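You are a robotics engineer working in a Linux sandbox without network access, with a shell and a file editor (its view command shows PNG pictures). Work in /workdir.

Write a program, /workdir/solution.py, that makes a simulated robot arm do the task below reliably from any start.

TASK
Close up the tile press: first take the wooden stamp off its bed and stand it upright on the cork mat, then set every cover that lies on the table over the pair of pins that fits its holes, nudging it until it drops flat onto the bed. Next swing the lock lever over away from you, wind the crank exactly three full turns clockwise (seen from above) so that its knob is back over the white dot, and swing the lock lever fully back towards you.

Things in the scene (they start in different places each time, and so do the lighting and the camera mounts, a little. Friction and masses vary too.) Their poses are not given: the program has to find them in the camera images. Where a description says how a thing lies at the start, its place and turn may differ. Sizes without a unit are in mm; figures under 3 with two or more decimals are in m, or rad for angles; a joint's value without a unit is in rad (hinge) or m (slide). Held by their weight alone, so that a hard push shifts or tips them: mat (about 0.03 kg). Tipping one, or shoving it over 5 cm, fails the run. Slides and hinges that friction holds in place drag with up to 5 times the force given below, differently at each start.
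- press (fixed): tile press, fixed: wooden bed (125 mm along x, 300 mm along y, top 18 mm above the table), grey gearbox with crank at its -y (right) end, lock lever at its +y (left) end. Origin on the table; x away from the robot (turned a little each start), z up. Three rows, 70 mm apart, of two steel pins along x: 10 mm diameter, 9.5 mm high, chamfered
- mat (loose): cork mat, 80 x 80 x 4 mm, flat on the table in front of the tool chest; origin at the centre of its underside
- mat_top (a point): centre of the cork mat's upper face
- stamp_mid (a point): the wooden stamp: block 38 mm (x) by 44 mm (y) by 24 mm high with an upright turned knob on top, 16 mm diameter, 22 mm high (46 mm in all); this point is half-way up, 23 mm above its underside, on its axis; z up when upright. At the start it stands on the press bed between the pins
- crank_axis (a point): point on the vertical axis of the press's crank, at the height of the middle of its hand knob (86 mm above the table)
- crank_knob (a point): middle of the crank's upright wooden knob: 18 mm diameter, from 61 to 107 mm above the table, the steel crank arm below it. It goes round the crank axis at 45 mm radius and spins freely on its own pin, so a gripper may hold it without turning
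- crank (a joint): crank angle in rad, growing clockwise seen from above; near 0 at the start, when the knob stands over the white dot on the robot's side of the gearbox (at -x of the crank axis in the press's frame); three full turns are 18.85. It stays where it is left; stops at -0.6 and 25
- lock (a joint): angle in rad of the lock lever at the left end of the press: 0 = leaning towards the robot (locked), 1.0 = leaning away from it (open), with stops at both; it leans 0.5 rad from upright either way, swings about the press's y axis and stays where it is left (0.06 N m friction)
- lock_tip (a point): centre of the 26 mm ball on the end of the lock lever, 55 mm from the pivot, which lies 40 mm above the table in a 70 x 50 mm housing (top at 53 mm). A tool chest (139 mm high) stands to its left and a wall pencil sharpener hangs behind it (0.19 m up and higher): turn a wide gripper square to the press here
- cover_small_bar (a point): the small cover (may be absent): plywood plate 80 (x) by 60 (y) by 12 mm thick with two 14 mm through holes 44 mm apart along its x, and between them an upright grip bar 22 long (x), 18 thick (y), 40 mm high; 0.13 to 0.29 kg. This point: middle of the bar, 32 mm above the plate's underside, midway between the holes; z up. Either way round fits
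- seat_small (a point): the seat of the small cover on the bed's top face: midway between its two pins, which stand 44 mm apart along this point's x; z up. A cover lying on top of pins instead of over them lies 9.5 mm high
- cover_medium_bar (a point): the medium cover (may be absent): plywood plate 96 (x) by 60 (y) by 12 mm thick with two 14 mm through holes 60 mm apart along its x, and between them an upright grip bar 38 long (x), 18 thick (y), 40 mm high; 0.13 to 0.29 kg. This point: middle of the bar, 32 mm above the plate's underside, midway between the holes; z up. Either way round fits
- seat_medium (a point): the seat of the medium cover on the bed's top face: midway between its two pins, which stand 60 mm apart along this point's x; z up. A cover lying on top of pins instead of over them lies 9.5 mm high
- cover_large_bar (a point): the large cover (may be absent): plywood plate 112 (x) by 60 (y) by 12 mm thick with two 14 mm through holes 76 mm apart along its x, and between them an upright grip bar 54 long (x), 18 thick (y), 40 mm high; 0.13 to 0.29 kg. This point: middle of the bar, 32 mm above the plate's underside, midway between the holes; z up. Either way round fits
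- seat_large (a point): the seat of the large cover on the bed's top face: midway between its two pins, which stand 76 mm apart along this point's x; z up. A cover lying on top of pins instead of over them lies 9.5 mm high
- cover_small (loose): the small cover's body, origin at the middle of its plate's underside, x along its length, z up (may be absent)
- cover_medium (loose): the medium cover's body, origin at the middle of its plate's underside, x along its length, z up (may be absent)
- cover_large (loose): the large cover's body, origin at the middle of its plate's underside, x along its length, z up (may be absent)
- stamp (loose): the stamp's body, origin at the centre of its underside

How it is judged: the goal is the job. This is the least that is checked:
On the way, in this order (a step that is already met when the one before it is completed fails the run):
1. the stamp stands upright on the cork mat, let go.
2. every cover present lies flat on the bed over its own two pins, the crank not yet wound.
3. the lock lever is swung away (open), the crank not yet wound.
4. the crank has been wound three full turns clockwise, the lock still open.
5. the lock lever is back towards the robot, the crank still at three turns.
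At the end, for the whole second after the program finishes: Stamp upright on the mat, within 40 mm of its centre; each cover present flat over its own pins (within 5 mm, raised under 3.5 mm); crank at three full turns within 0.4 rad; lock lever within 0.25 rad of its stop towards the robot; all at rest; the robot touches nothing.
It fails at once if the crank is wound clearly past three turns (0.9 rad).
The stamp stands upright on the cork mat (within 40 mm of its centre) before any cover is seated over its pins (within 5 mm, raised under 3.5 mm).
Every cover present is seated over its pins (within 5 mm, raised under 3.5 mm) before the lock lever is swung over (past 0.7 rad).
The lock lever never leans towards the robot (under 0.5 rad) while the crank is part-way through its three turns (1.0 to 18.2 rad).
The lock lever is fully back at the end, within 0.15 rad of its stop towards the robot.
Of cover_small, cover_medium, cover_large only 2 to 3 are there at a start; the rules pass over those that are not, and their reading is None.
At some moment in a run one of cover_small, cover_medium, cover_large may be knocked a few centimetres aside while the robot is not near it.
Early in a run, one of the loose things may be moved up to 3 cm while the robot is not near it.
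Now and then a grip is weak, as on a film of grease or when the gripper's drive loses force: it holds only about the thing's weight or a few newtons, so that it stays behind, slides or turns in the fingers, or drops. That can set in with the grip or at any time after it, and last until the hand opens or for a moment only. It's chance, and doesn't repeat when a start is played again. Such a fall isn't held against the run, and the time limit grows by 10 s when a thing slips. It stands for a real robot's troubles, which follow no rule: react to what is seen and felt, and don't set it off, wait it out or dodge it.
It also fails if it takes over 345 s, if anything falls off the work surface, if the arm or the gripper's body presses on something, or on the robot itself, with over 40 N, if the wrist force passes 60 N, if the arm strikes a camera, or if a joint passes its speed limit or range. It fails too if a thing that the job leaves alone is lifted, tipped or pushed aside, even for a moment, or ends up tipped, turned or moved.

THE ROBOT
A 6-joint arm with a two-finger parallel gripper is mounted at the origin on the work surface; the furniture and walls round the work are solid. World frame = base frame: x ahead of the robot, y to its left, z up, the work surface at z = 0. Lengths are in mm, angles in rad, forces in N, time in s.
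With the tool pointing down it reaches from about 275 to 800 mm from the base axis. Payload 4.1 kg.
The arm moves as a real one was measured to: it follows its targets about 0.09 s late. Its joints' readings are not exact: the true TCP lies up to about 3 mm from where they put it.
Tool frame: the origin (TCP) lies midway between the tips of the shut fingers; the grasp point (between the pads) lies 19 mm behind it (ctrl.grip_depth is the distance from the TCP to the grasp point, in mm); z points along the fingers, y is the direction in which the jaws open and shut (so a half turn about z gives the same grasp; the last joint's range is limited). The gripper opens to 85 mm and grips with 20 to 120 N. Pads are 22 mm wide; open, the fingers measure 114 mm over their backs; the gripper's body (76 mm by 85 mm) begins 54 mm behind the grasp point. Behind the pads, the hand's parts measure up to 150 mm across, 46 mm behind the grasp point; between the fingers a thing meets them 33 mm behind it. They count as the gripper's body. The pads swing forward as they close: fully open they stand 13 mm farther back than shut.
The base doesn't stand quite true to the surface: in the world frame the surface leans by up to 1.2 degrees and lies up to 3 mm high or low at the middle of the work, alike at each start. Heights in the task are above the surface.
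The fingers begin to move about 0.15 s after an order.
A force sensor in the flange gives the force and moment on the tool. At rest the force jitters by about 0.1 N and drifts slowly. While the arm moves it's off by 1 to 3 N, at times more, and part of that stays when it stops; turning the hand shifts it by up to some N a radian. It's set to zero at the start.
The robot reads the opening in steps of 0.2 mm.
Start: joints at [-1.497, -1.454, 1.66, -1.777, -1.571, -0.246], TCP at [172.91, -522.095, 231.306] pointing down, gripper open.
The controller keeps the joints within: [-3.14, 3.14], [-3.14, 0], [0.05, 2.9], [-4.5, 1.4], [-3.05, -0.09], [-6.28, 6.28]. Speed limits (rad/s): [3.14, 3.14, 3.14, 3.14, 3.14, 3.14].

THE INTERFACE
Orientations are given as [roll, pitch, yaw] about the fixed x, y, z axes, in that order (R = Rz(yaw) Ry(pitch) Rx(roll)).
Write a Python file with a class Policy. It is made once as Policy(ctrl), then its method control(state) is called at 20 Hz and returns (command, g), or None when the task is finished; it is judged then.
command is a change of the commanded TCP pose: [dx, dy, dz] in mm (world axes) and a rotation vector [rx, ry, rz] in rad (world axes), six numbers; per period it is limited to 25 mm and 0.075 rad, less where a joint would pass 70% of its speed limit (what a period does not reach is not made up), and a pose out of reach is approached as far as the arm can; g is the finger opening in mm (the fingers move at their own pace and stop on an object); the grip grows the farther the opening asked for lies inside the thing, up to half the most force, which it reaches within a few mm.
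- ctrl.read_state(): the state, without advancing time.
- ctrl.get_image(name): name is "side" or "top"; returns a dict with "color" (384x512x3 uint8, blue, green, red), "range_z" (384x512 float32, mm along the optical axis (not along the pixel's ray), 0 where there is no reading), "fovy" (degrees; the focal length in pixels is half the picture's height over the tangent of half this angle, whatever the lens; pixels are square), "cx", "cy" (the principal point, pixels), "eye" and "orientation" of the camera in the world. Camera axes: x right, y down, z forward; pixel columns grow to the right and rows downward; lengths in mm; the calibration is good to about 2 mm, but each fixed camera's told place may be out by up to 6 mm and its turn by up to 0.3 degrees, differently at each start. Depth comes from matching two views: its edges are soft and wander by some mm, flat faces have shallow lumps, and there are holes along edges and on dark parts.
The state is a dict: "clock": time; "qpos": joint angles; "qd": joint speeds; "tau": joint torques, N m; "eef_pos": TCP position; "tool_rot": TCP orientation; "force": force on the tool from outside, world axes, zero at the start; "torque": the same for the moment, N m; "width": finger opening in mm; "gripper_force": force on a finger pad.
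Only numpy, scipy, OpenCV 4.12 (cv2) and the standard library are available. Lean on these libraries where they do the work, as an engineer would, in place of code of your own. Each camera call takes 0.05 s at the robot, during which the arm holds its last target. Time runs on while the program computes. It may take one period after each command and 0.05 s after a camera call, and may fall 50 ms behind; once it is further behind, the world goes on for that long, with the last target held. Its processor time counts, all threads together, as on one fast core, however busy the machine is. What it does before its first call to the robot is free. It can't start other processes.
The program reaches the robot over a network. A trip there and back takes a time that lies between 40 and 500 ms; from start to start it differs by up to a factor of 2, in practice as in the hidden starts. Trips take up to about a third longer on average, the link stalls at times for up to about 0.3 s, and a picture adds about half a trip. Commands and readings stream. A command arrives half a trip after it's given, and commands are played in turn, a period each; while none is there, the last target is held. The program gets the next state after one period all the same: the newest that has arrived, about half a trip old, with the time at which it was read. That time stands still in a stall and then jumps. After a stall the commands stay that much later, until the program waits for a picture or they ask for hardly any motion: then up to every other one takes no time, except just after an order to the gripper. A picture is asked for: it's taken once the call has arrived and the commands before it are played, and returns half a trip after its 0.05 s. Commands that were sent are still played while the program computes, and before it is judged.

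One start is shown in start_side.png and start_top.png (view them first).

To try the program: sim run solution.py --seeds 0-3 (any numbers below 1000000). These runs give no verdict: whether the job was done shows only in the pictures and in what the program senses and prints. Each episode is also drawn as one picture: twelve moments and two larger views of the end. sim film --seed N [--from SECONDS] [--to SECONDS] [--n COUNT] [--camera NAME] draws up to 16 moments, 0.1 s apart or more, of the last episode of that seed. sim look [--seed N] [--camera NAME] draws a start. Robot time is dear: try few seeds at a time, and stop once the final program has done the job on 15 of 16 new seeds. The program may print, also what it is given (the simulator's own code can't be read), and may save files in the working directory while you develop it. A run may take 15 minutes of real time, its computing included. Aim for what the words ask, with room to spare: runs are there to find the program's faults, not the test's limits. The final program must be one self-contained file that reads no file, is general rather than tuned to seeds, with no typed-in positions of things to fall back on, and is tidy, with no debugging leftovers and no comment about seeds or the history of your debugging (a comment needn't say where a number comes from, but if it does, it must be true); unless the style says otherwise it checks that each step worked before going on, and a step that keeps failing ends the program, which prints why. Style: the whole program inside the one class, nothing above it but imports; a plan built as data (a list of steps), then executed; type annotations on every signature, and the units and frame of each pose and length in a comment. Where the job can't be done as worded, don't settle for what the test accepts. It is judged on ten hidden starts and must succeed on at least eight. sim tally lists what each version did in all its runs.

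```bash
cd /workdir; ls -la; sim --help; which python python3; python3 --version; nproc
```

View /workdir/start_side.png

View /workdir/start_top.png

```text
total 596
drwxr-xr-x  3 agent agent   4096 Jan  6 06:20 .
drwxr-xr-x 23 root  root    4096 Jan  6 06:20 ..
drwxr-xr-x  2 agent agent   4096 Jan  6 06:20 pics
-rw-r--r--  1 agent agent 330036 Jan  1  1970 start_side.png
-rw-r--r--  1 agent agent 265786 Jan  1  1970 start_top.png
usage: sim [-h] {run,look,film,tally} ...

positional arguments:
  {run,look,film,tally}

options:
  -h, --help            show this help message and exit
/bin/python
/bin/python3
Python 3.13.15
4
```

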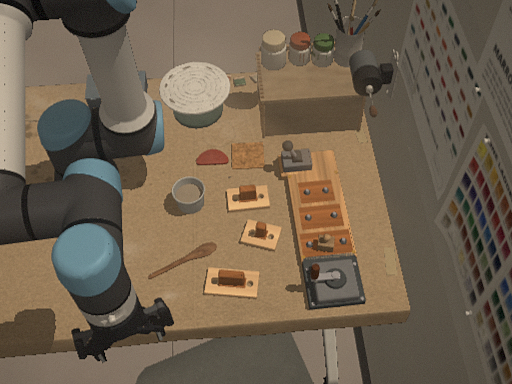

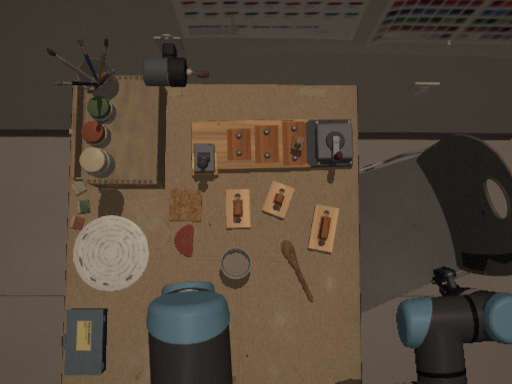

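```bash
cd /workdir; for c in run look film tally; do sim $c --help; done; ls pics; python3 -c "import cv2,scipy,numpy;print(cv2.__version__,scipy.__version__,numpy.__version__)"; python3 -c "import matplotlib"; sim tally
```

```text
usage: sim run [-h] [--seeds SEEDS] [--film] program

positional arguments:
  program

options:
  -h, --help     show this help message and exit
  --seeds SEEDS
  --film
usage: sim look [-h] [--seed SEED] [--camera CAMERA]

options:
  -h, --help       show this help message and exit
  --seed SEED
  --camera CAMERA
usage: sim film [-h] [--seed SEED] [--from START] [--to STOP] [--n N]
                [--camera CAMERA]

options:
  -h, --help       show this help message and exit
  --seed SEED
  --from START
  --to STOP
  --n N
  --camera CAMERA
usage: sim tally [-h] [program]

positional arguments:
  program

options:
  -h, --help  show this help message and exit
4.12.0 1.16.1 2.3.5
no runs yet
Traceback (most recent call last):
  File "<string>", line 1, in <module>
    import matplotlib
ModuleNotFoundError: No module named 'matplotlib'
```

```bash
cd /workdir; mkdir -p data; cat > cap.py <<'E'
import numpy as np, pickle, time, os
class Policy:
    def __init__(s, ctrl):
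        s.c=ctrl; s.n=0
        print([a for a in dir(ctrl) if not a.startswith('_')], ctrl.grip_depth)
    def control(s, st):
        d={'state':st}
        for k in range(2):
          for n in ('top','side'):
            d[n+str(k)]=s.c.get_image(n); print(s.c.read_state()['clock'])
        i=len(os.listdir('/workdir/data'))
        pickle.dump(d,open(f'/workdir/data/c{time.time_ns()}.pkl','wb'))
        print(st)
        for n in ('top0','side0'): print({k:v for k,v in d[n].items() if k not in('color','range_z')})
        return None
E
time sim run cap.py --seeds 0-7; ls data pics
```

```text
seed 0: ran (2.78 s)
  peaks (forces smoothed over 0.04 s; joint_speed as a share of its limit): {'wrist_N': 0.03, 'joint_speed': 0.0}
  printed:
    ['MotionError', 'get_image', 'grip_depth', 'read_state'] 18.700000000000003
    0.2583
    0.6417
    1.0167
    1.3833
    {'clock': 0.0, 'qpos': array([-1.49712 , -1.453512,  1.660032, -1.777296, -1.5708  , -0.246132]), 'qd': array([ 0.00085793, -0.00050185, -0.00156815, -0.00118735, -0.00123241,
           -0.0001517 ]), 'tau': array([ 1.06078824e-01, -2.76413715e+01, -2.27068846e+01, -2.52950395e+00,
            9.02621514e-03,  2.09391508e-03]), 'eef_pos': array([ 172.89860622, -522.08559173,  231.29665076]), 'tool_rot': array([-3.14159126e+00,  2.06091810e-05, -1.25098800e+00]), 'force': array([0., 0., 0.]), 'torque': array([-7.81701398e-05, -1.09987884e-03,  6.65328149e-04]), 'gripper_force': 0.0, 'width': 85.34}
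    {'fovy': 38.00486541033798, 'cx': 259.67404702446277, 'cy': 189.83194240545177, 'eye': array([ 316.48523644, -118.64412795, 1388.09356954]), 'orientation': array([-3.0398205 ,  0.00491738, -1.56814974])}
    {'fovy': 35.86934899703788, 'cx': 270.7186209305781, 'cy': 197.90044274333704, 'eye': array([ 363.97205063, -879.7213144 , 1155.32591114]), 'orientation': array([-2.53653203,  0.0239697 , -0.12236009])}
seed 1: ran (2.74 s)
  peaks (forces smoothed over 0.04 s; joint_speed as a share of its limit): {'wrist_N': 0.03, 'joint_speed': 0.0}
  printed:
    ['MotionError', 'get_image', 'grip_depth', 'read_state'] 18.700000000000003
    0.25
    0.6167
    0.9667
    1.35
    {'clock': 0.0, 'qpos': array([-1.497096, -1.453488,  1.660008, -1.777308, -1.5708  , -0.246096]), 'qd': array([-0.00029024,  0.00030753, -0.00132327, -0.00056543,  0.00196262,
            0.00129704]), 'tau': array([ 1.07209024e-01, -2.76482058e+01, -2.27043051e+01, -2.52872996e+00,
            1.47854647e-02,  4.86259688e-03]), 'eef_pos': array([ 172.91212371, -522.09481634,  231.29665703]), 'tool_rot': array([ 3.14159112e+00,  8.97078027e-06, -1.25100000e+00]), 'force': array([0., 0., 0.]), 'torque': array([0.01274822, 0.00849832, 0.00480367]), 'gripper_force': 0.0, 'width': 85.34}
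    {'fovy': 38.00486541033798, 'cx': 259.67404702446277, 'cy': 189.83194240545177, 'eye': array([ 316.22347096, -129.30429833, 1383.53998117]), 'orientation': array([-3.06447331e+00,  1.63143724e-03, -1.59003572e+00])}
    {'fovy': 35.86934899703788, 'cx': 270.7186209305781, 'cy': 197.90044274333704, 'eye': array([ 381.74897035, -874.8855452 , 1178.41289789]), 'orientation': array([-2.56288019,  0.01564716, -0.09175712])}
seed 2: ran (3.02 s)
  peaks (forces smoothed over 0.04 s; joint_speed as a share of its limit): {'wrist_N': 0.03, 'joint_speed': 0.0}
  printed:
    ['MotionError', 'get_image', 'grip_depth', 'read_state'] 18.700000000000003
    0.3167
    0.7333
    1.125
    1.5583
    {'clock': 0.0, 'qpos': array([-1.497072, -1.453488,  1.66002 , -1.777296, -1.570812, -0.246072]), 'qd': array([-0.0004973 , -0.00072911,  0.00115042,  0.00010274,  0.00115809,
           -0.00137257]), 'tau': array([ 1.06097547e-01, -2.76527999e+01, -2.27070883e+01, -2.52960785e+00,
            9.49912679e-03, -3.74505875e-03]), 'eef_pos': array([ 172.92082768, -522.08340214,  231.28965316]), 'tool_rot': array([ 3.14158533e+00,  3.51709395e-05, -1.25100000e+00]), 'force': array([0., 0., 0.]), 'torque': array([-0.0001957 ,  0.00185204,  0.00139661]), 'gripper_force': 0.0, 'width': 85.34}
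    {'fovy': 38.00486541033798, 'cx': 259.67404702446277, 'cy': 189.83194240545177, 'eye': array([ 302.73840668, -137.02345089, 1412.47204715]), 'orientation': array([-3.04349463,  0.01247446, -1.60018835])}
    {'fovy': 35.86934899703788, 'cx': 270.7186209305781, 'cy': 197.90044274333704, 'eye': array([ 386.78640971, -879.90486103, 1173.42353164]), 'orientation': array([-2.5224997 ,  0.01738915, -0.10953235])}
seed 3: ran (3.26 s)
  peaks (forces smoothed over 0.04 s; joint_speed as a share of its limit): {'wrist_N': 0.03, 'joint_speed': 0.0}
  printed:
    ['MotionError', 'get_image', 'grip_depth', 'read_state'] 18.700000000000003
    0.3333
    0.8667
    1.3417
    1.825
    {'clock': 0.0, 'qpos': array([-1.497096, -1.453488,  1.659996, -1.777296, -1.570776, -0.246096]), 'qd': array([-0.00077073,  0.00084443,  0.00027628,  0.00043325, -0.00017597,
           -0.00098266]), 'tau': array([ 1.01735433e-01, -2.76605185e+01, -2.27082624e+01, -2.52376071e+00,
            1.19585252e-02, -7.38217395e-04]), 'eef_pos': array([ 172.91873852, -522.09529511,  231.30126113]), 'tool_rot': array([-3.14157091e+00,  3.12391348e-06, -1.25100000e+00]), 'force': array([0., 0., 0.]), 'torque': array([-0.01003597,  0.00157191,  0.00765067]), 'gripper_force': 0.0, 'width': 85.34}
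    {'fovy': 38.00486541033798, 'cx': 259.67404702446277, 'cy': 189.83194240545177, 'eye': array([ 317.94542532, -137.41490753, 1407.25814785]), 'orientation': array([-3.05698743,  0.01039809, -1.58332845])}
    {'fovy': 35.86934899703788, 'cx': 270.7186209305781, 'cy': 197.90044274333704, 'eye': array([ 363.71198983, -882.33994495, 1170.2974802 ]), 'orientation': array([-2.53459949, -0.00806394, -0.09622665])}
seed 4: ran (2.86 s)
  peaks (forces smoothed over 0.04 s; joint_speed as a share of its limit): {'wrist_N': 0.03, 'joint_speed': 0.0}
  printed:
    ['MotionError', 'get_image', 'grip_depth', 'read_state'] 18.700000000000003
    0.2917
    0.6667
    1.0167
    1.4333
    {'clock': 0.0, 'qpos': array([-1.497096, -1.453488,  1.660008, -1.777284, -1.570788, -0.246096]), 'qd': array([-0.00015381,  0.00040802, -0.00037769, -0.00123746, -0.00061431,
            0.00024325]), 'tau': array([ 1.05188625e-01, -2.76568437e+01, -2.27082858e+01, -2.52754105e+00,
            4.83813754e-03, -2.84283451e-03]), 'eef_pos': array([ 172.91491244, -522.08803092,  231.29425717]), 'tool_rot': array([-3.14157670e+00,  2.93242485e-05, -1.25100000e+00]), 'force': array([0., 0., 0.]), 'torque': array([ 0.0017803 , -0.00332976,  0.01558163]), 'gripper_force': 0.0, 'width': 85.34}
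    {'fovy': 38.00486541033798, 'cx': 259.67404702446277, 'cy': 189.83194240545177, 'eye': array([ 318.38480909, -131.07456323, 1380.10742916]), 'orientation': array([-3.03785217e+00,  1.33524262e-03, -1.60359800e+00])}
    {'fovy': 35.86934899703788, 'cx': 270.7186209305781, 'cy': 197.90044274333704, 'eye': array([ 370.77124858, -873.61927173, 1179.07585565]), 'orientation': array([-2.54823995e+00, -2.22817280e-03, -9.95070557e-02])}
seed 5: ran (2.96 s, 0.12 s of it while the program computed)
  peaks (forces smoothed over 0.04 s; joint_speed as a share of its limit): {'wrist_N': 0.03, 'joint_speed': 0.0}
  printed:
    ['MotionError', 'get_image', 'grip_depth', 'read_state'] 18.700000000000003
    0.5667
    0.8833
    1.2333
    1.525
    {'clock': 0.0, 'qpos': array([-1.497084, -1.453512,  1.660008, -1.77732 , -1.570788, -0.24612 ]), 'qd': array([ 0.00047882,  0.00176715, -0.0007149 , -0.00197825,  0.00066376,
           -0.00017781]), 'tau': array([ 1.05704149e-01, -2.76663959e+01, -2.27135060e+01, -2.52513888e+00,
            3.43931384e-03,  2.43561001e-03]), 'eef_pos': array([ 172.92178161, -522.09413678,  231.31065892]), 'tool_rot': array([-3.14159132e+00, -2.88680376e-05, -1.25096400e+00]), 'force': array([0., 0., 0.]), 'torque': array([-0.01499562, -0.00527413, -0.00127934]), 'gripper_force': 0.0, 'width': 85.34}
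    {'fovy': 38.00486541033798, 'cx': 259.67404702446277, 'cy': 189.83194240545177, 'eye': array([ 293.05716166, -131.09280202, 1410.33022478]), 'orientation': array([-3.03206482,  0.00486465, -1.59060929])}
    {'fovy': 35.86934899703788, 'cx': 270.7186209305781, 'cy': 197.90044274333704, 'eye': array([ 392.58539995, -884.98393342, 1164.13318938]), 'orientation': array([-2.52194942,  0.02017572, -0.07735415])}
seed 6: ran (3.21 s)
  peaks (forces smoothed over 0.04 s; joint_speed as a share of its limit): {'wrist_N': 0.03, 'joint_speed': 0.0}
  printed:
    ['MotionError', 'get_image', 'grip_depth', 'read_state'] 18.700000000000003
    0.3667
    0.8083
    1.2917
    1.7667
    {'clock': 0.0, 'qpos': array([-1.49712 , -1.453512,  1.660008, -1.777308, -1.570824, -0.246084]), 'qd': array([-0.00086993,  0.00144636,  0.00021689, -0.00136856, -0.00037989,
            0.00036712]), 'tau': array([ 1.03567978e-01, -2.76573938e+01, -2.27074331e+01, -2.52265692e+00,
            1.44870235e-02,  2.33970059e-03]), 'eef_pos': array([ 172.89292892, -522.09781425,  231.30945895]), 'tool_rot': array([ 3.14156200e+00, -8.45962245e-06, -1.25103600e+00]), 'force': array([0., 0., 0.]), 'torque': array([ 0.00185476, -0.01003531,  0.00691971]), 'gripper_force': 0.0, 'width': 85.34}
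    {'fovy': 38.00486541033798, 'cx': 259.67404702446277, 'cy': 189.83194240545177, 'eye': array([ 300.84396562, -149.82185821, 1411.03683379]), 'orientation': array([-3.04595987,  0.00917043, -1.5470321 ])}
    {'fovy': 35.86934899703788, 'cx': 270.7186209305781, 'cy': 197.90044274333704, 'eye': array([ 367.02331944, -884.94470173, 1179.48602429]), 'orientation': array([-2.52853442,  0.00381319, -0.10021705])}
seed 7: ran (3.15 s)
  peaks (forces smoothed over 0.04 s; joint_speed as a share of its limit): {'wrist_N': 0.03, 'joint_speed': 0.0}
  printed:
    ['MotionError', 'get_image', 'grip_depth', 'read_state'] 18.700000000000003
    0.325
    0.8167
    1.2583
    1.725
    {'clock': 0.0, 'qpos': array([-1.497108, -1.453488,  1.659996, -1.777332, -1.570788, -0.24612 ]), 'qd': array([-6.34438154e-04,  7.75640575e-05,  1.82301214e-04, -3.46795778e-04,
            1.52878653e-03, -1.11145292e-03]), 'tau': array([ 1.05053295e-01, -2.76515177e+01, -2.27116575e+01, -2.51768654e+00,
            5.50562845e-03, -7.23882222e-03]), 'eef_pos': array([ 172.90992608, -522.1074273 ,  231.30486118]), 'tool_rot': array([-3.14159132e+00, -2.88680376e-05, -1.25098800e+00]), 'force': array([0., 0., 0.]), 'torque': array([ 0.01182585, -0.00412199, -0.01091886]), 'gripper_force': 0.0, 'width': 85.34}
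    {'fovy': 38.00486541033798, 'cx': 259.67404702446277, 'cy': 189.83194240545177, 'eye': array([ 317.51607862, -120.3567696 , 1380.31034089]), 'orientation': array([-3.05728518, -0.01928807, -1.58635616])}
    {'fovy': 35.86934899703788, 'cx': 270.7186209305781, 'cy': 197.90044274333704, 'eye': array([ 365.72286315, -898.69795843, 1149.4404159 ]), 'orientation': array([-2.51660886, -0.00360011, -0.08130464])}
8 run
data:
c1799216463269214540.pkl
c1799216463472612931.pkl
c1799216463488237012.pkl
c1799216463756260876.pkl
c1799216490314807243.pkl
c1799216490900260515.pkl
c1799216492868408705.pkl
c1799216493480801016.pkl

pics:

real	0m53.282s
user	0m0.039s
sys	0m0.015s
```

```bash
cd /workdir; cat > util.py <<'E'
import numpy as np, cv2, pickle, glob
from scipy.spatial.transform import Rotation as Rot
def load(i): return pickle.load(open(sorted(glob.glob('/workdir/data/c*.pkl'))[i],'rb'))
def cloud(im):
    z=im['range_z'].astype(float); h,w=z.shape; f=h/2/np.tan(np.radians(im['fovy'])/2)
    u,v=np.meshgrid(np.arange(w),np.arange(h))
    P=np.stack([(u-im['cx'])/f*z,(v-im['cy'])/f*z,z],-1)
    R=Rot.from_euler('xyz',im['orientation']).as_matrix()
    return P@R.T+im['eye'], z>0
E
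cat > v1.py <<'E'
from util import *
T=[]
for i in range(8):
    d=load(i); T.append(cv2.resize(d['top0']['color'][60:330,130:390],None,fx=2,fy=2,interpolation=cv2.INTER_CUBIC))
cv2.imwrite('a.png',np.vstack([np.hstack(T[:4]),np.hstack(T[4:])]))
d=load(0)
rows=[]
for n,sl in(('top0',np.s_[95:275,160:370]),('side0',np.s_[130:310,180:390])):
    P,ok=cloud(d[n]); h=cv2.applyColorMap(np.clip((P[...,2]+15)*255/85,0,255).astype(np.uint8),cv2.COLORMAP_TURBO); h[~ok]=0
    rows.append(np.hstack([cv2.resize(d[n]['color'][sl],None,fx=4,fy=4,interpolation=cv2.INTER_CUBIC),cv2.resize(h[sl],None,fx=4,fy=4,interpolation=cv2.INTER_NEAREST)]))
cv2.imwrite('b.png',np.vstack(rows))
E
python3 v1.py
```

View /workdir/a.png

View /workdir/b.png

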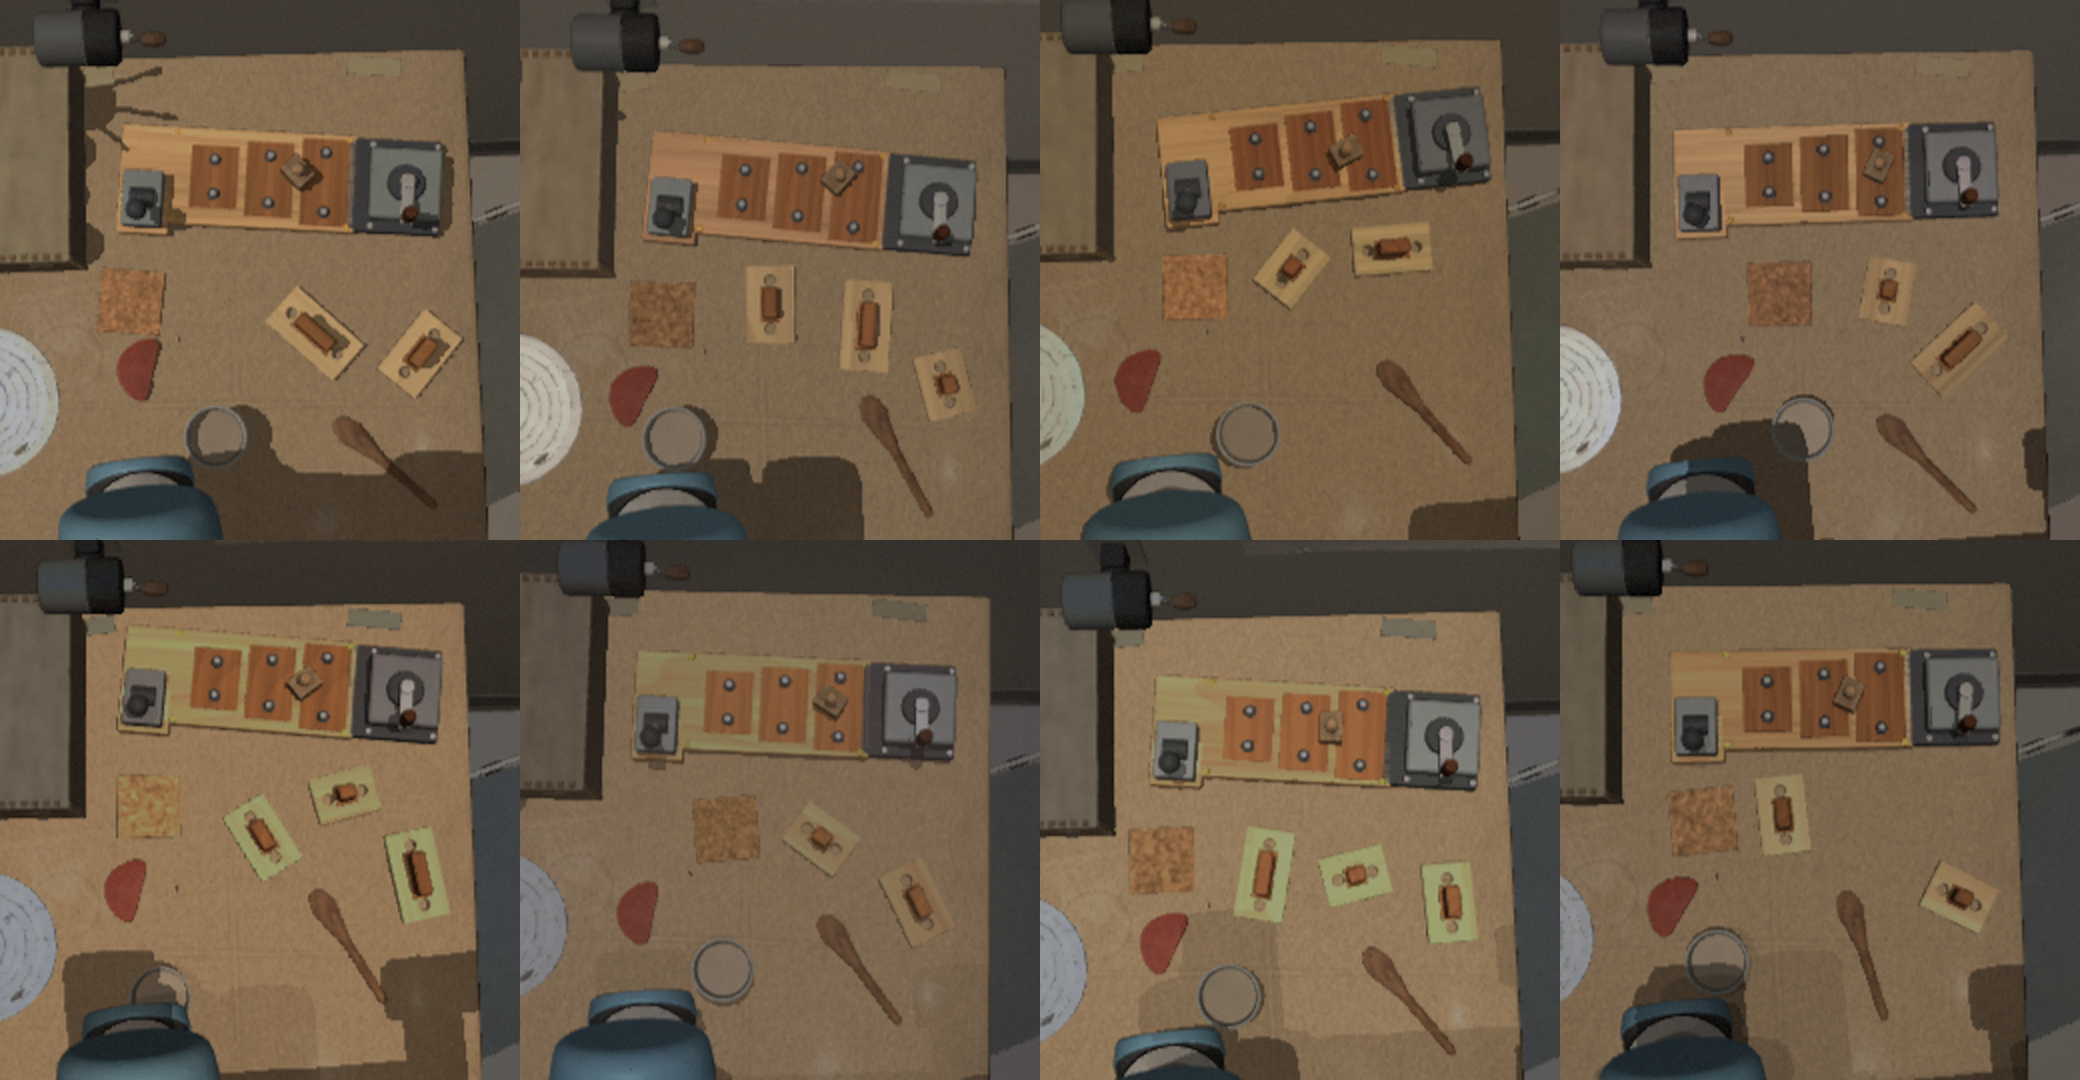

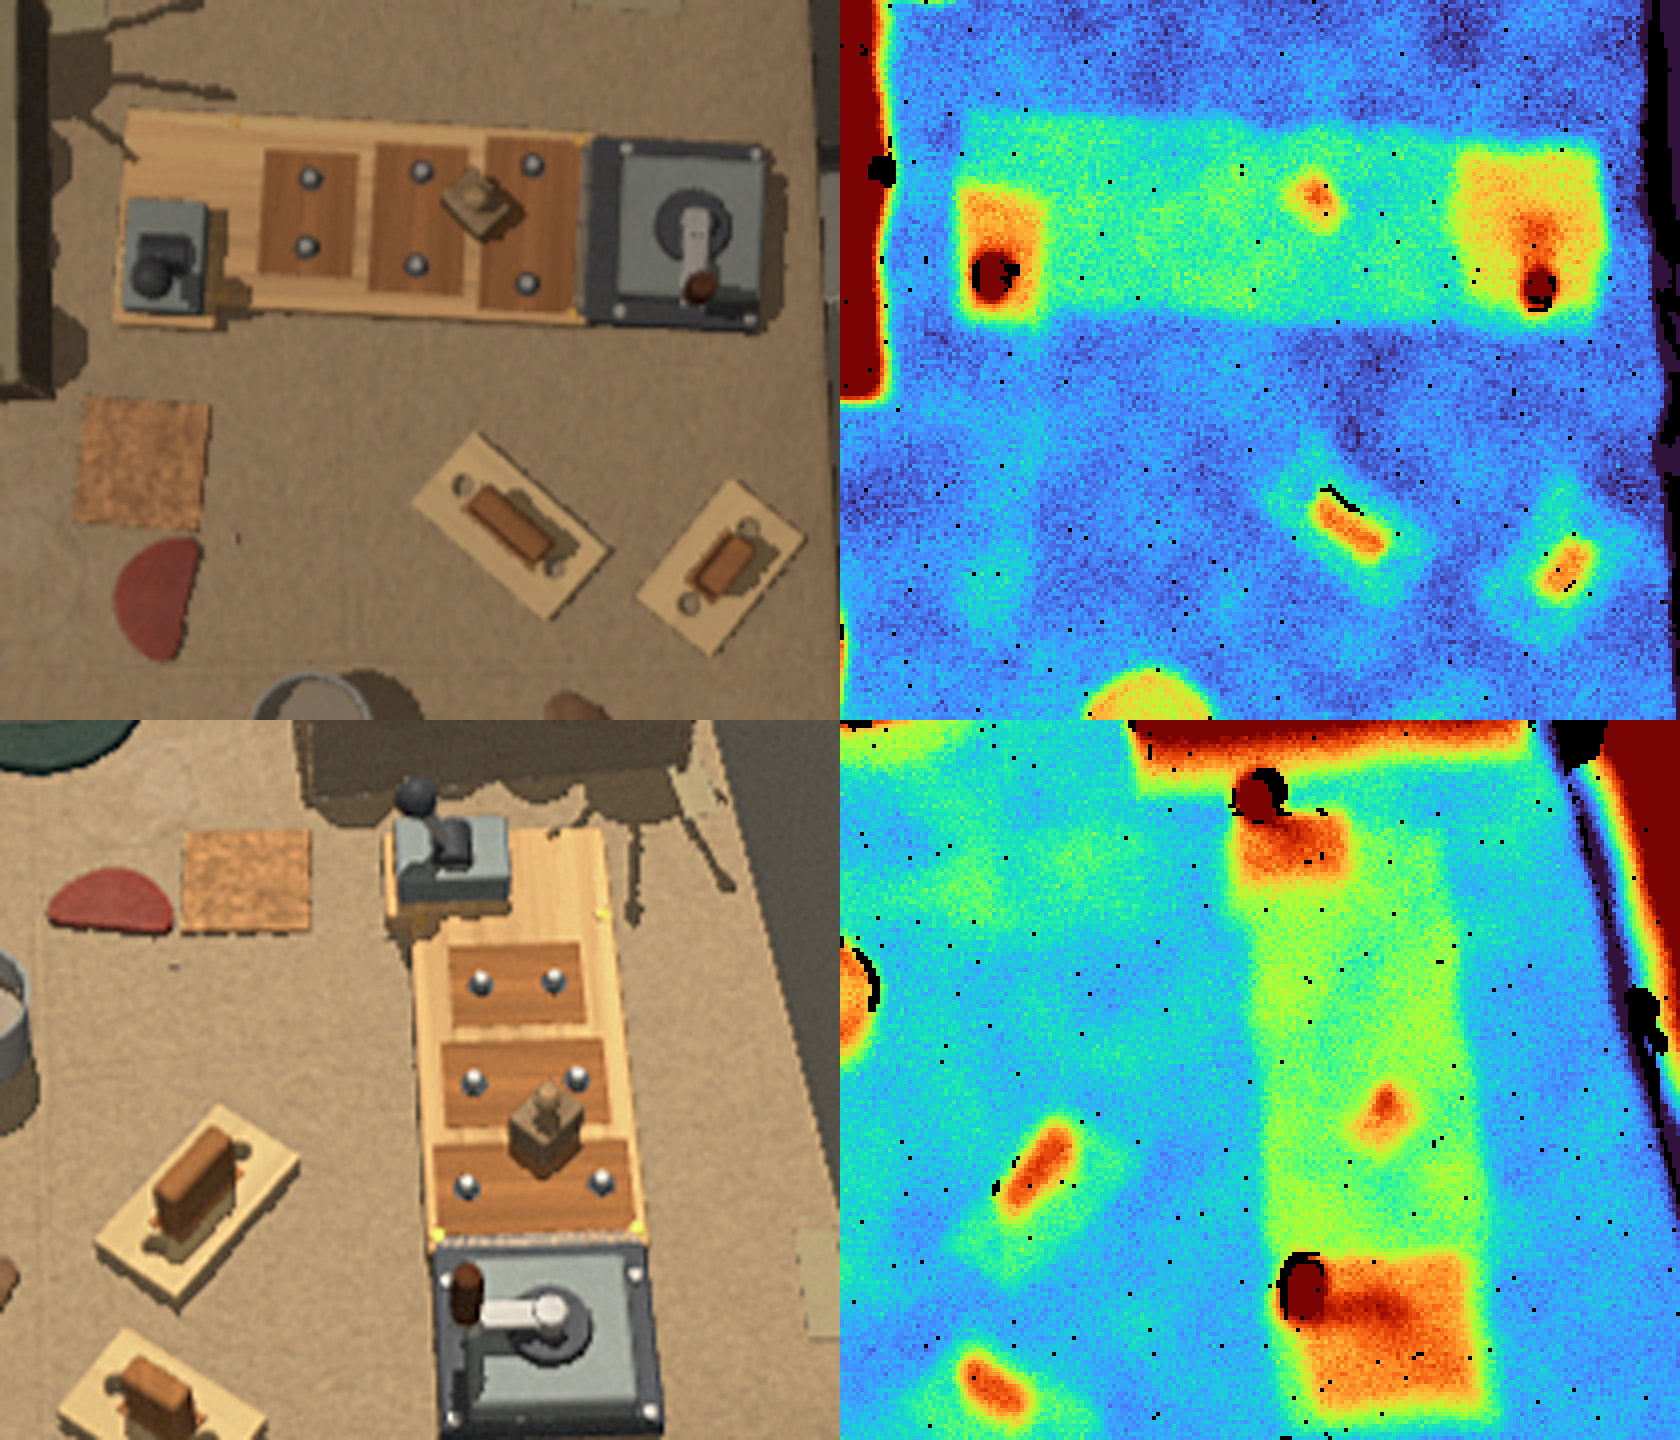

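```bash
cd /workdir; cat >> util.py <<'E'
def plane(im):
    P,ok=cloud(im); m=ok&(P[...,0]>150)&(P[...,0]<640)&(P[...,1]>-320)&(P[...,1]<150)&(abs(P[...,2])<25)
    Q=P[m]; A=np.c_[Q[:,0]-400,Q[:,1]+100,np.ones(len(Q))]; c=np.array([0,0,np.median(Q[:,2])])
    for t in (10,7,5,5,5):
        k=abs(A@c-Q[:,2])<t; c=np.linalg.lstsq(A[k],Q[k,2],rcond=None)[0]
    return c
def proj(im,P):
    f=192/np.tan(np.radians(im['fovy'])/2);R=Rot.from_euler('xyz',im['orientation']).as_matrix()
    C=(P-im['eye'])@R
    return np.stack([C[...,0]/C[...,2]*f+im['cx'],C[...,1]/C[...,2]*f+im['cy']],-1)
def ortho(im,z,x0,x1,y0,y1,s=1,img=None):
    X,Y=np.meshgrid(np.arange(x1,x0,-s),np.arange(y1,y0,-s),indexing='ij')
    c=plane(im); Z=z+c[0]*(X-400)+c[1]*(Y+100)+c[2]
    uv=proj(im,np.stack([X,Y,Z],-1)).astype(np.float32)
    return cv2.remap(im['color'] if img is None else img,uv[...,0],uv[...,1],cv2.INTER_CUBIC)
E
cat > v2.py <<'E'
from util import *
for i in range(8):
    d=load(i)
    print(i,[np.round(plane(d[n])*[57.3,57.3,1],2) for n in('top0','top1','side0','side1')])
    a,b=d['top0'],d['top1']; df=(a['range_z']-b['range_z'])[200:260,250:330]; df=df*(abs(df)<30)
    print('   ',df.std(),cv2.blur(df,(7,7)).std(),(a['color'].astype(float)-b['color']).std())
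d=load(0)
cv2.imwrite('a.png',np.vstack([np.hstack([ortho(load(i)[n],18,250,700,-380,220,0.6) for n in('top0','side0')]) for i in (0,5)]))
E
python3 v2.py
```

View /workdir/a.png

```text
0 [array([-0.17,  0.34,  0.34]), array([-0.15,  0.48,  0.23]), array([-0.11,  0.88,  8.42]), array([-0.1 ,  0.76,  8.46])]
    4.558383 1.6832271 1.7975457034681248
1 [array([-0.43,  0.46,  3.81]), array([-0.48,  0.43,  3.97]), array([-0.52,  0.68,  1.75]), array([-0.56,  0.58,  1.88])]
    4.916408 2.344663 1.741125889485422
2 [array([-0.32,  0.52,  0.65]), array([-0.13,  0.46,  1.1 ]), array([-0.23,  0.37,  1.69]), array([-0.15,  0.28,  1.83])]
    4.39245 1.6514622 1.8550733250826896
3 [array([-0.42,  0.05, -2.34]), array([-0.36,  0.29, -2.16]), array([-0.23,  0.39, -0.46]), array([-0.28,  0.26, -0.64])]
    4.6380005 1.8982677 1.7933457953930898
4 [array([-0.17,  0.31, -3.12]), array([-0.13,  0.36, -3.18]), array([-0.19,  0.26,  7.44]), array([-0.22,  0.66,  7.88])]
    4.4986253 1.5245669 1.9231738419276663
5 [array([-0.17,  0.09,  3.35]), array([-0.23,  0.26,  3.64]), array([0.  , 0.28, 6.62]), array([0.06, 0.19, 6.52])]
    4.602659 1.6868615 1.903619338951554
6 [array([-0.28,  0.46,  0.1 ]), array([-0.3 ,  0.42,  0.21]), array([-0.23,  0.55, -5.48]), array([-0.29,  0.6 , -5.67])]
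    4.557844 1.9359043 1.8285607061420661
7 [array([-0.11,  0.72, -1.21]), array([-0.06,  0.54, -0.93]), array([-0.54,  0.44, -0.47]), array([-0.46,  0.6 , -0.48])]
    4.4990487 1.7430589 1.952112611107069
```

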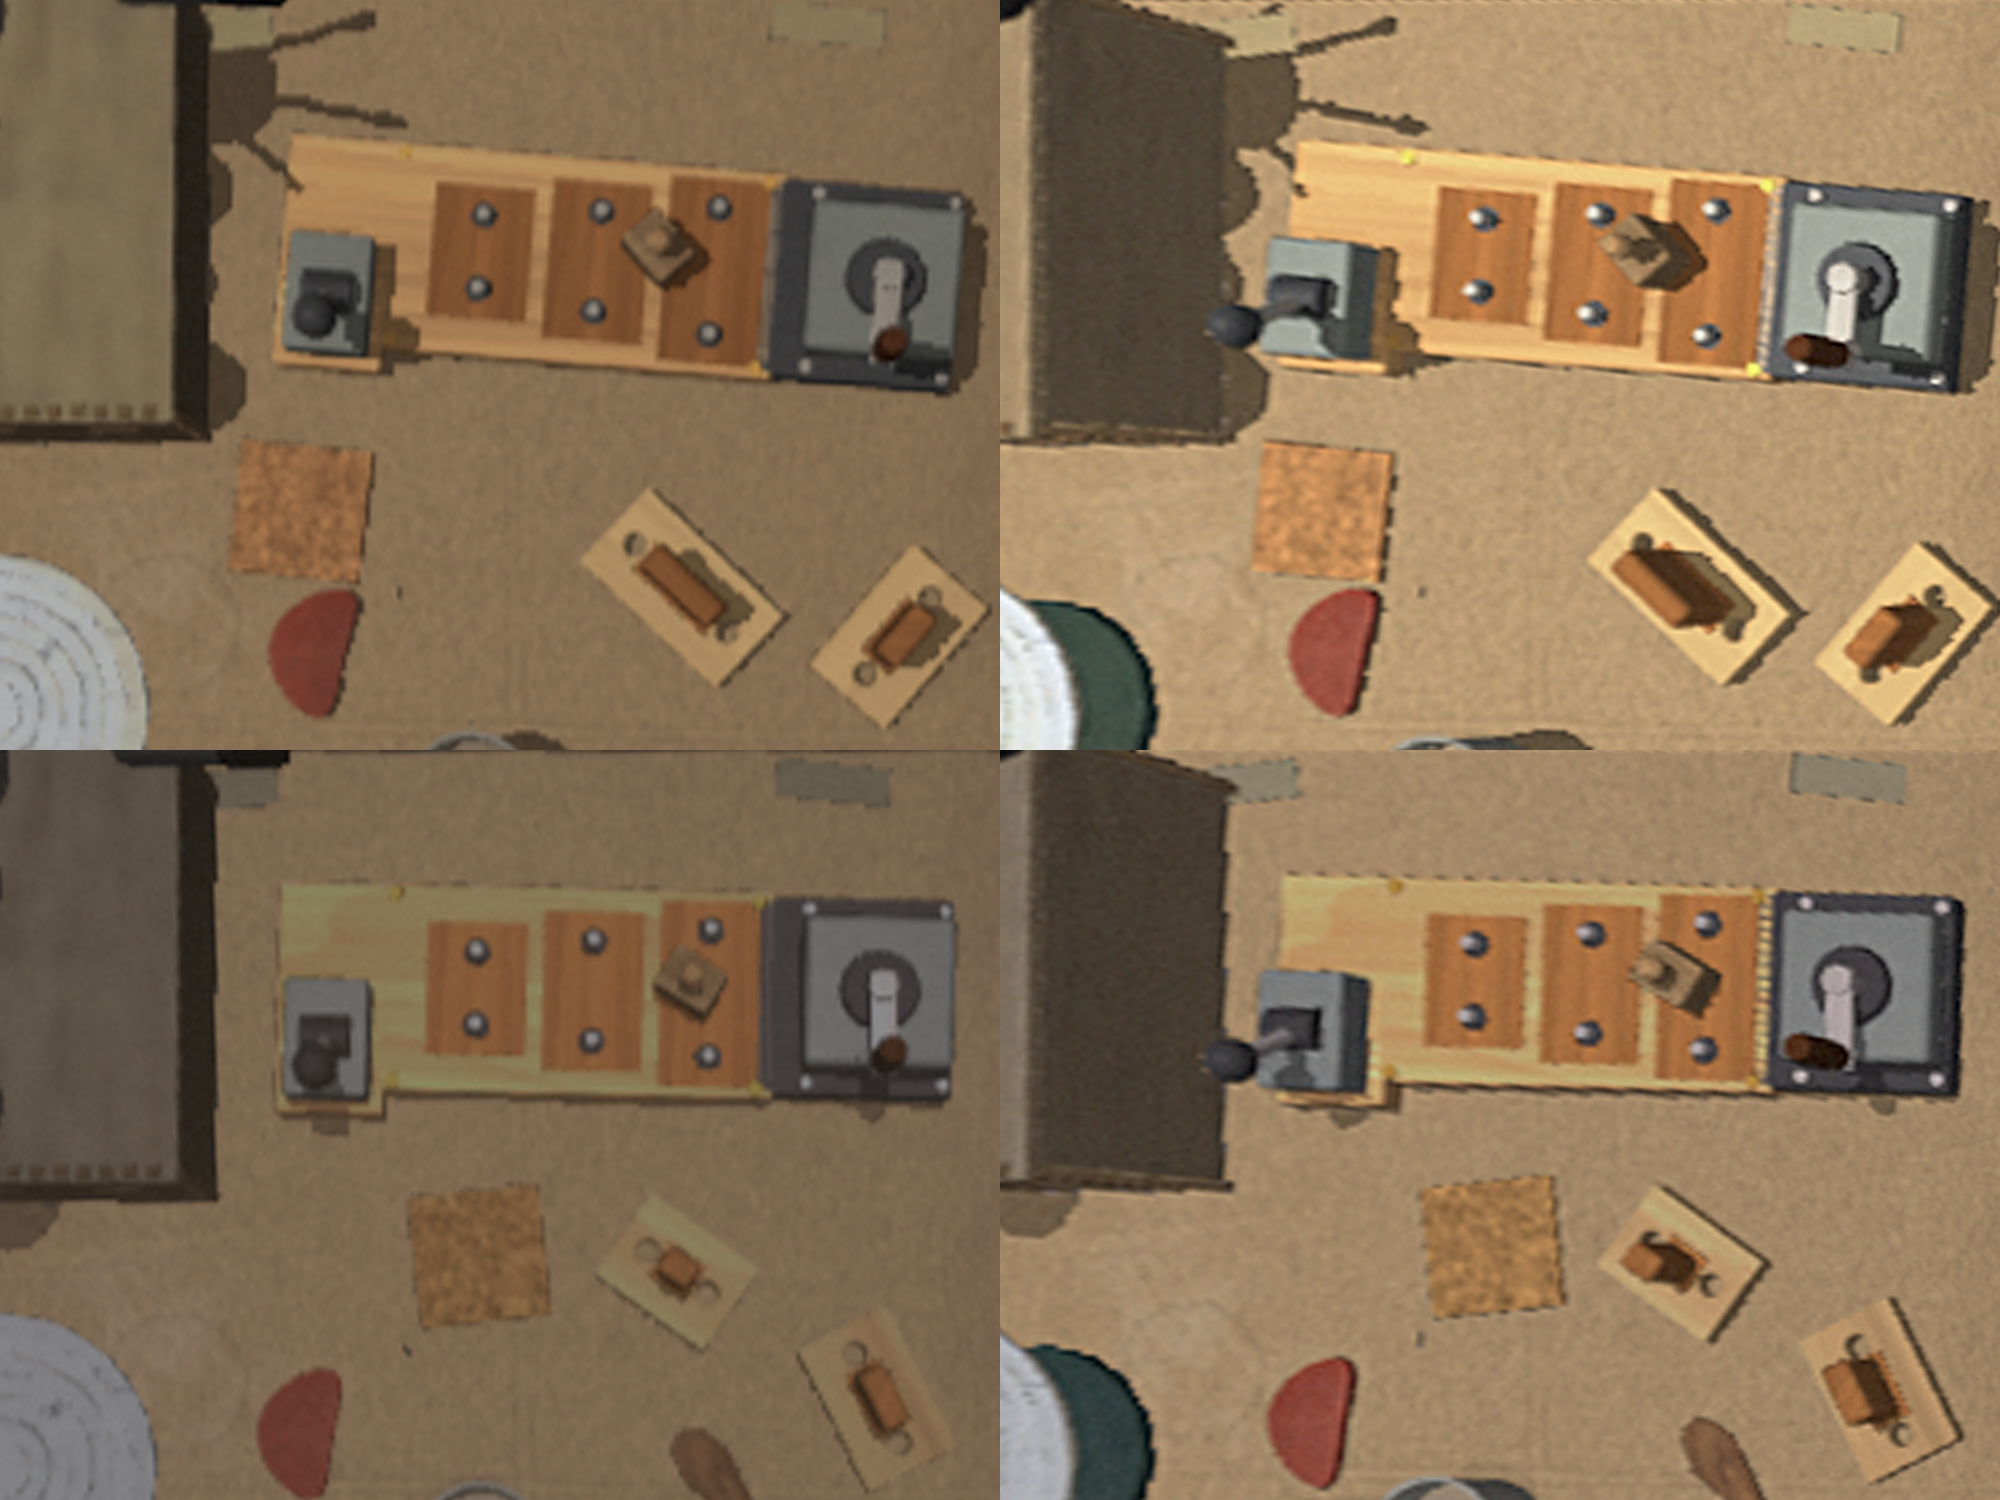

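```bash
cd /workdir; sed -i 's/^        print(st)//; s/^        for n in (.top0.,.side0.).*//; s/; print(s.c.read_state.*//; s/^        print(\[a.*//' cap.py; sim run cap.py --seeds 8-19 | grep -c ran
cat > exp1.py <<'E'
import numpy as np, pickle
from scipy.spatial.transform import Rotation as R
class Policy:
    def __init__(s, ctrl):
        s.c=ctrl; st=ctrl.read_state(); s.p=st['eef_pos'].copy(); s.yaw=st['tool_rot'][2]; s.g=85; s.gen=s.run(); s.log=[]; s.tag=''
    def control(s, st):
        s.st=st
        s.log.append((s.tag,st['clock'],*s.p,s.yaw,s.g,*st['eef_pos'],st['tool_rot'][2],st['width'],st['gripper_force'],*st['force'],*st['torque']))
        try: d=next(s.gen)
        except StopIteration:
            pickle.dump(s.log,open('/workdir/log.pkl','wb')); return None
        s.p=s.p+d[:3]; s.yaw+=d[3]
        return [*d[:3],0,0,d[3]], s.g
    def move(s,p,yaw,v=250):
        d=np.r_[np.array(p)-s.p,yaw-s.yaw]; n=int(max(np.linalg.norm(d[:3])/v*1.5,abs(d[3])/1.2*1.5,.3)*20)+1
        t=np.linspace(0,1,n+1); w=np.diff(3*t*t-2*t**3)
        for k in w: yield d*k
    def wait(s,n):
        for _ in range(n): yield np.zeros(4)
    def touch(s,dirn,v,lim=3):
        yield from s.wait(14); f0=s.st['force'].copy(); dirn=np.array(dirn,float)
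        for _ in range(400):
            if -(s.st['force']-f0)@dirn>lim: break
            yield np.r_[dirn*v/20,0]
        yield from s.wait(14)
    def run(s):
        s.tag='go'; s.g=0
        yield from s.move([400,-90,150],0)
        yield from s.wait(14)
        pickle.dump({n:s.c.get_image(n) for n in('top','side')},open('/workdir/h.pkl','wb'))
        yield from s.move([400,-90,12],0)
        s.tag='touch'
        yield from s.touch([0,0,-1],5)
        s.tag='up'
        yield from s.move([400,-90,120],0)
        s.g=60; a=np.radians(48)
        yield from s.move([352,-180,120],a)
        yield from s.wait(14)
        pickle.dump({n:s.c.get_image(n) for n in('top','side')},open('/workdir/h2.pkl','wb'))
        yield from s.move([352,-180,18],a,100)
        s.tag='grip'
        for g in (22,20,19,18,17,16,15,14,12,8,0,16):
            s.g=g; yield from s.wait(16)
        s.tag='lift'
        yield from s.move([352,-180,30],a,100)
        yield from s.wait(14)
        pickle.dump({n:s.c.get_image(n) for n in('top','side')},open('/workdir/h3.pkl','wb'))
        s.tag='touch2'
        yield from s.touch([0,0,-1],8,5)
        s.g=40
        yield from s.wait(14)
        yield from s.move([352,-180,120],a,100)
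E
sim run exp1.py --seeds 0; python3 -c "
import pickle
L=pickle.load(open('log.pkl','rb'))
for i,l in enumerate(L):
    nxt=L[min(i+24,len(L)-1)][0]
    if (l[0].startswith('touch') and nxt!=l[0]) or i%8==0: print(l[0],' '.join('%.2f'%x for x in l[1:]))
"
```

```text
12
seed 0: stopped at 5.30 s: the force at the wrist passed 60 N (5.3 s)
  peaks (forces smoothed over 0.04 s; joint_speed as a share of its limit): {'wrist_N': 100.64, 'joint_speed': 0.32}
seed 0 drawn, picture: /workdir/pics/film_21_0.png
1 run
Traceback (most recent call last):
  File "<string>", line 3, in <module>
    L=pickle.load(open('log.pkl','rb'))
                  ~~~~^^^^^^^^^^^^^^^^
FileNotFoundError: [Errno 2] No such file or directory: 'log.pkl'
```

View /workdir/pics/film_21_0.png

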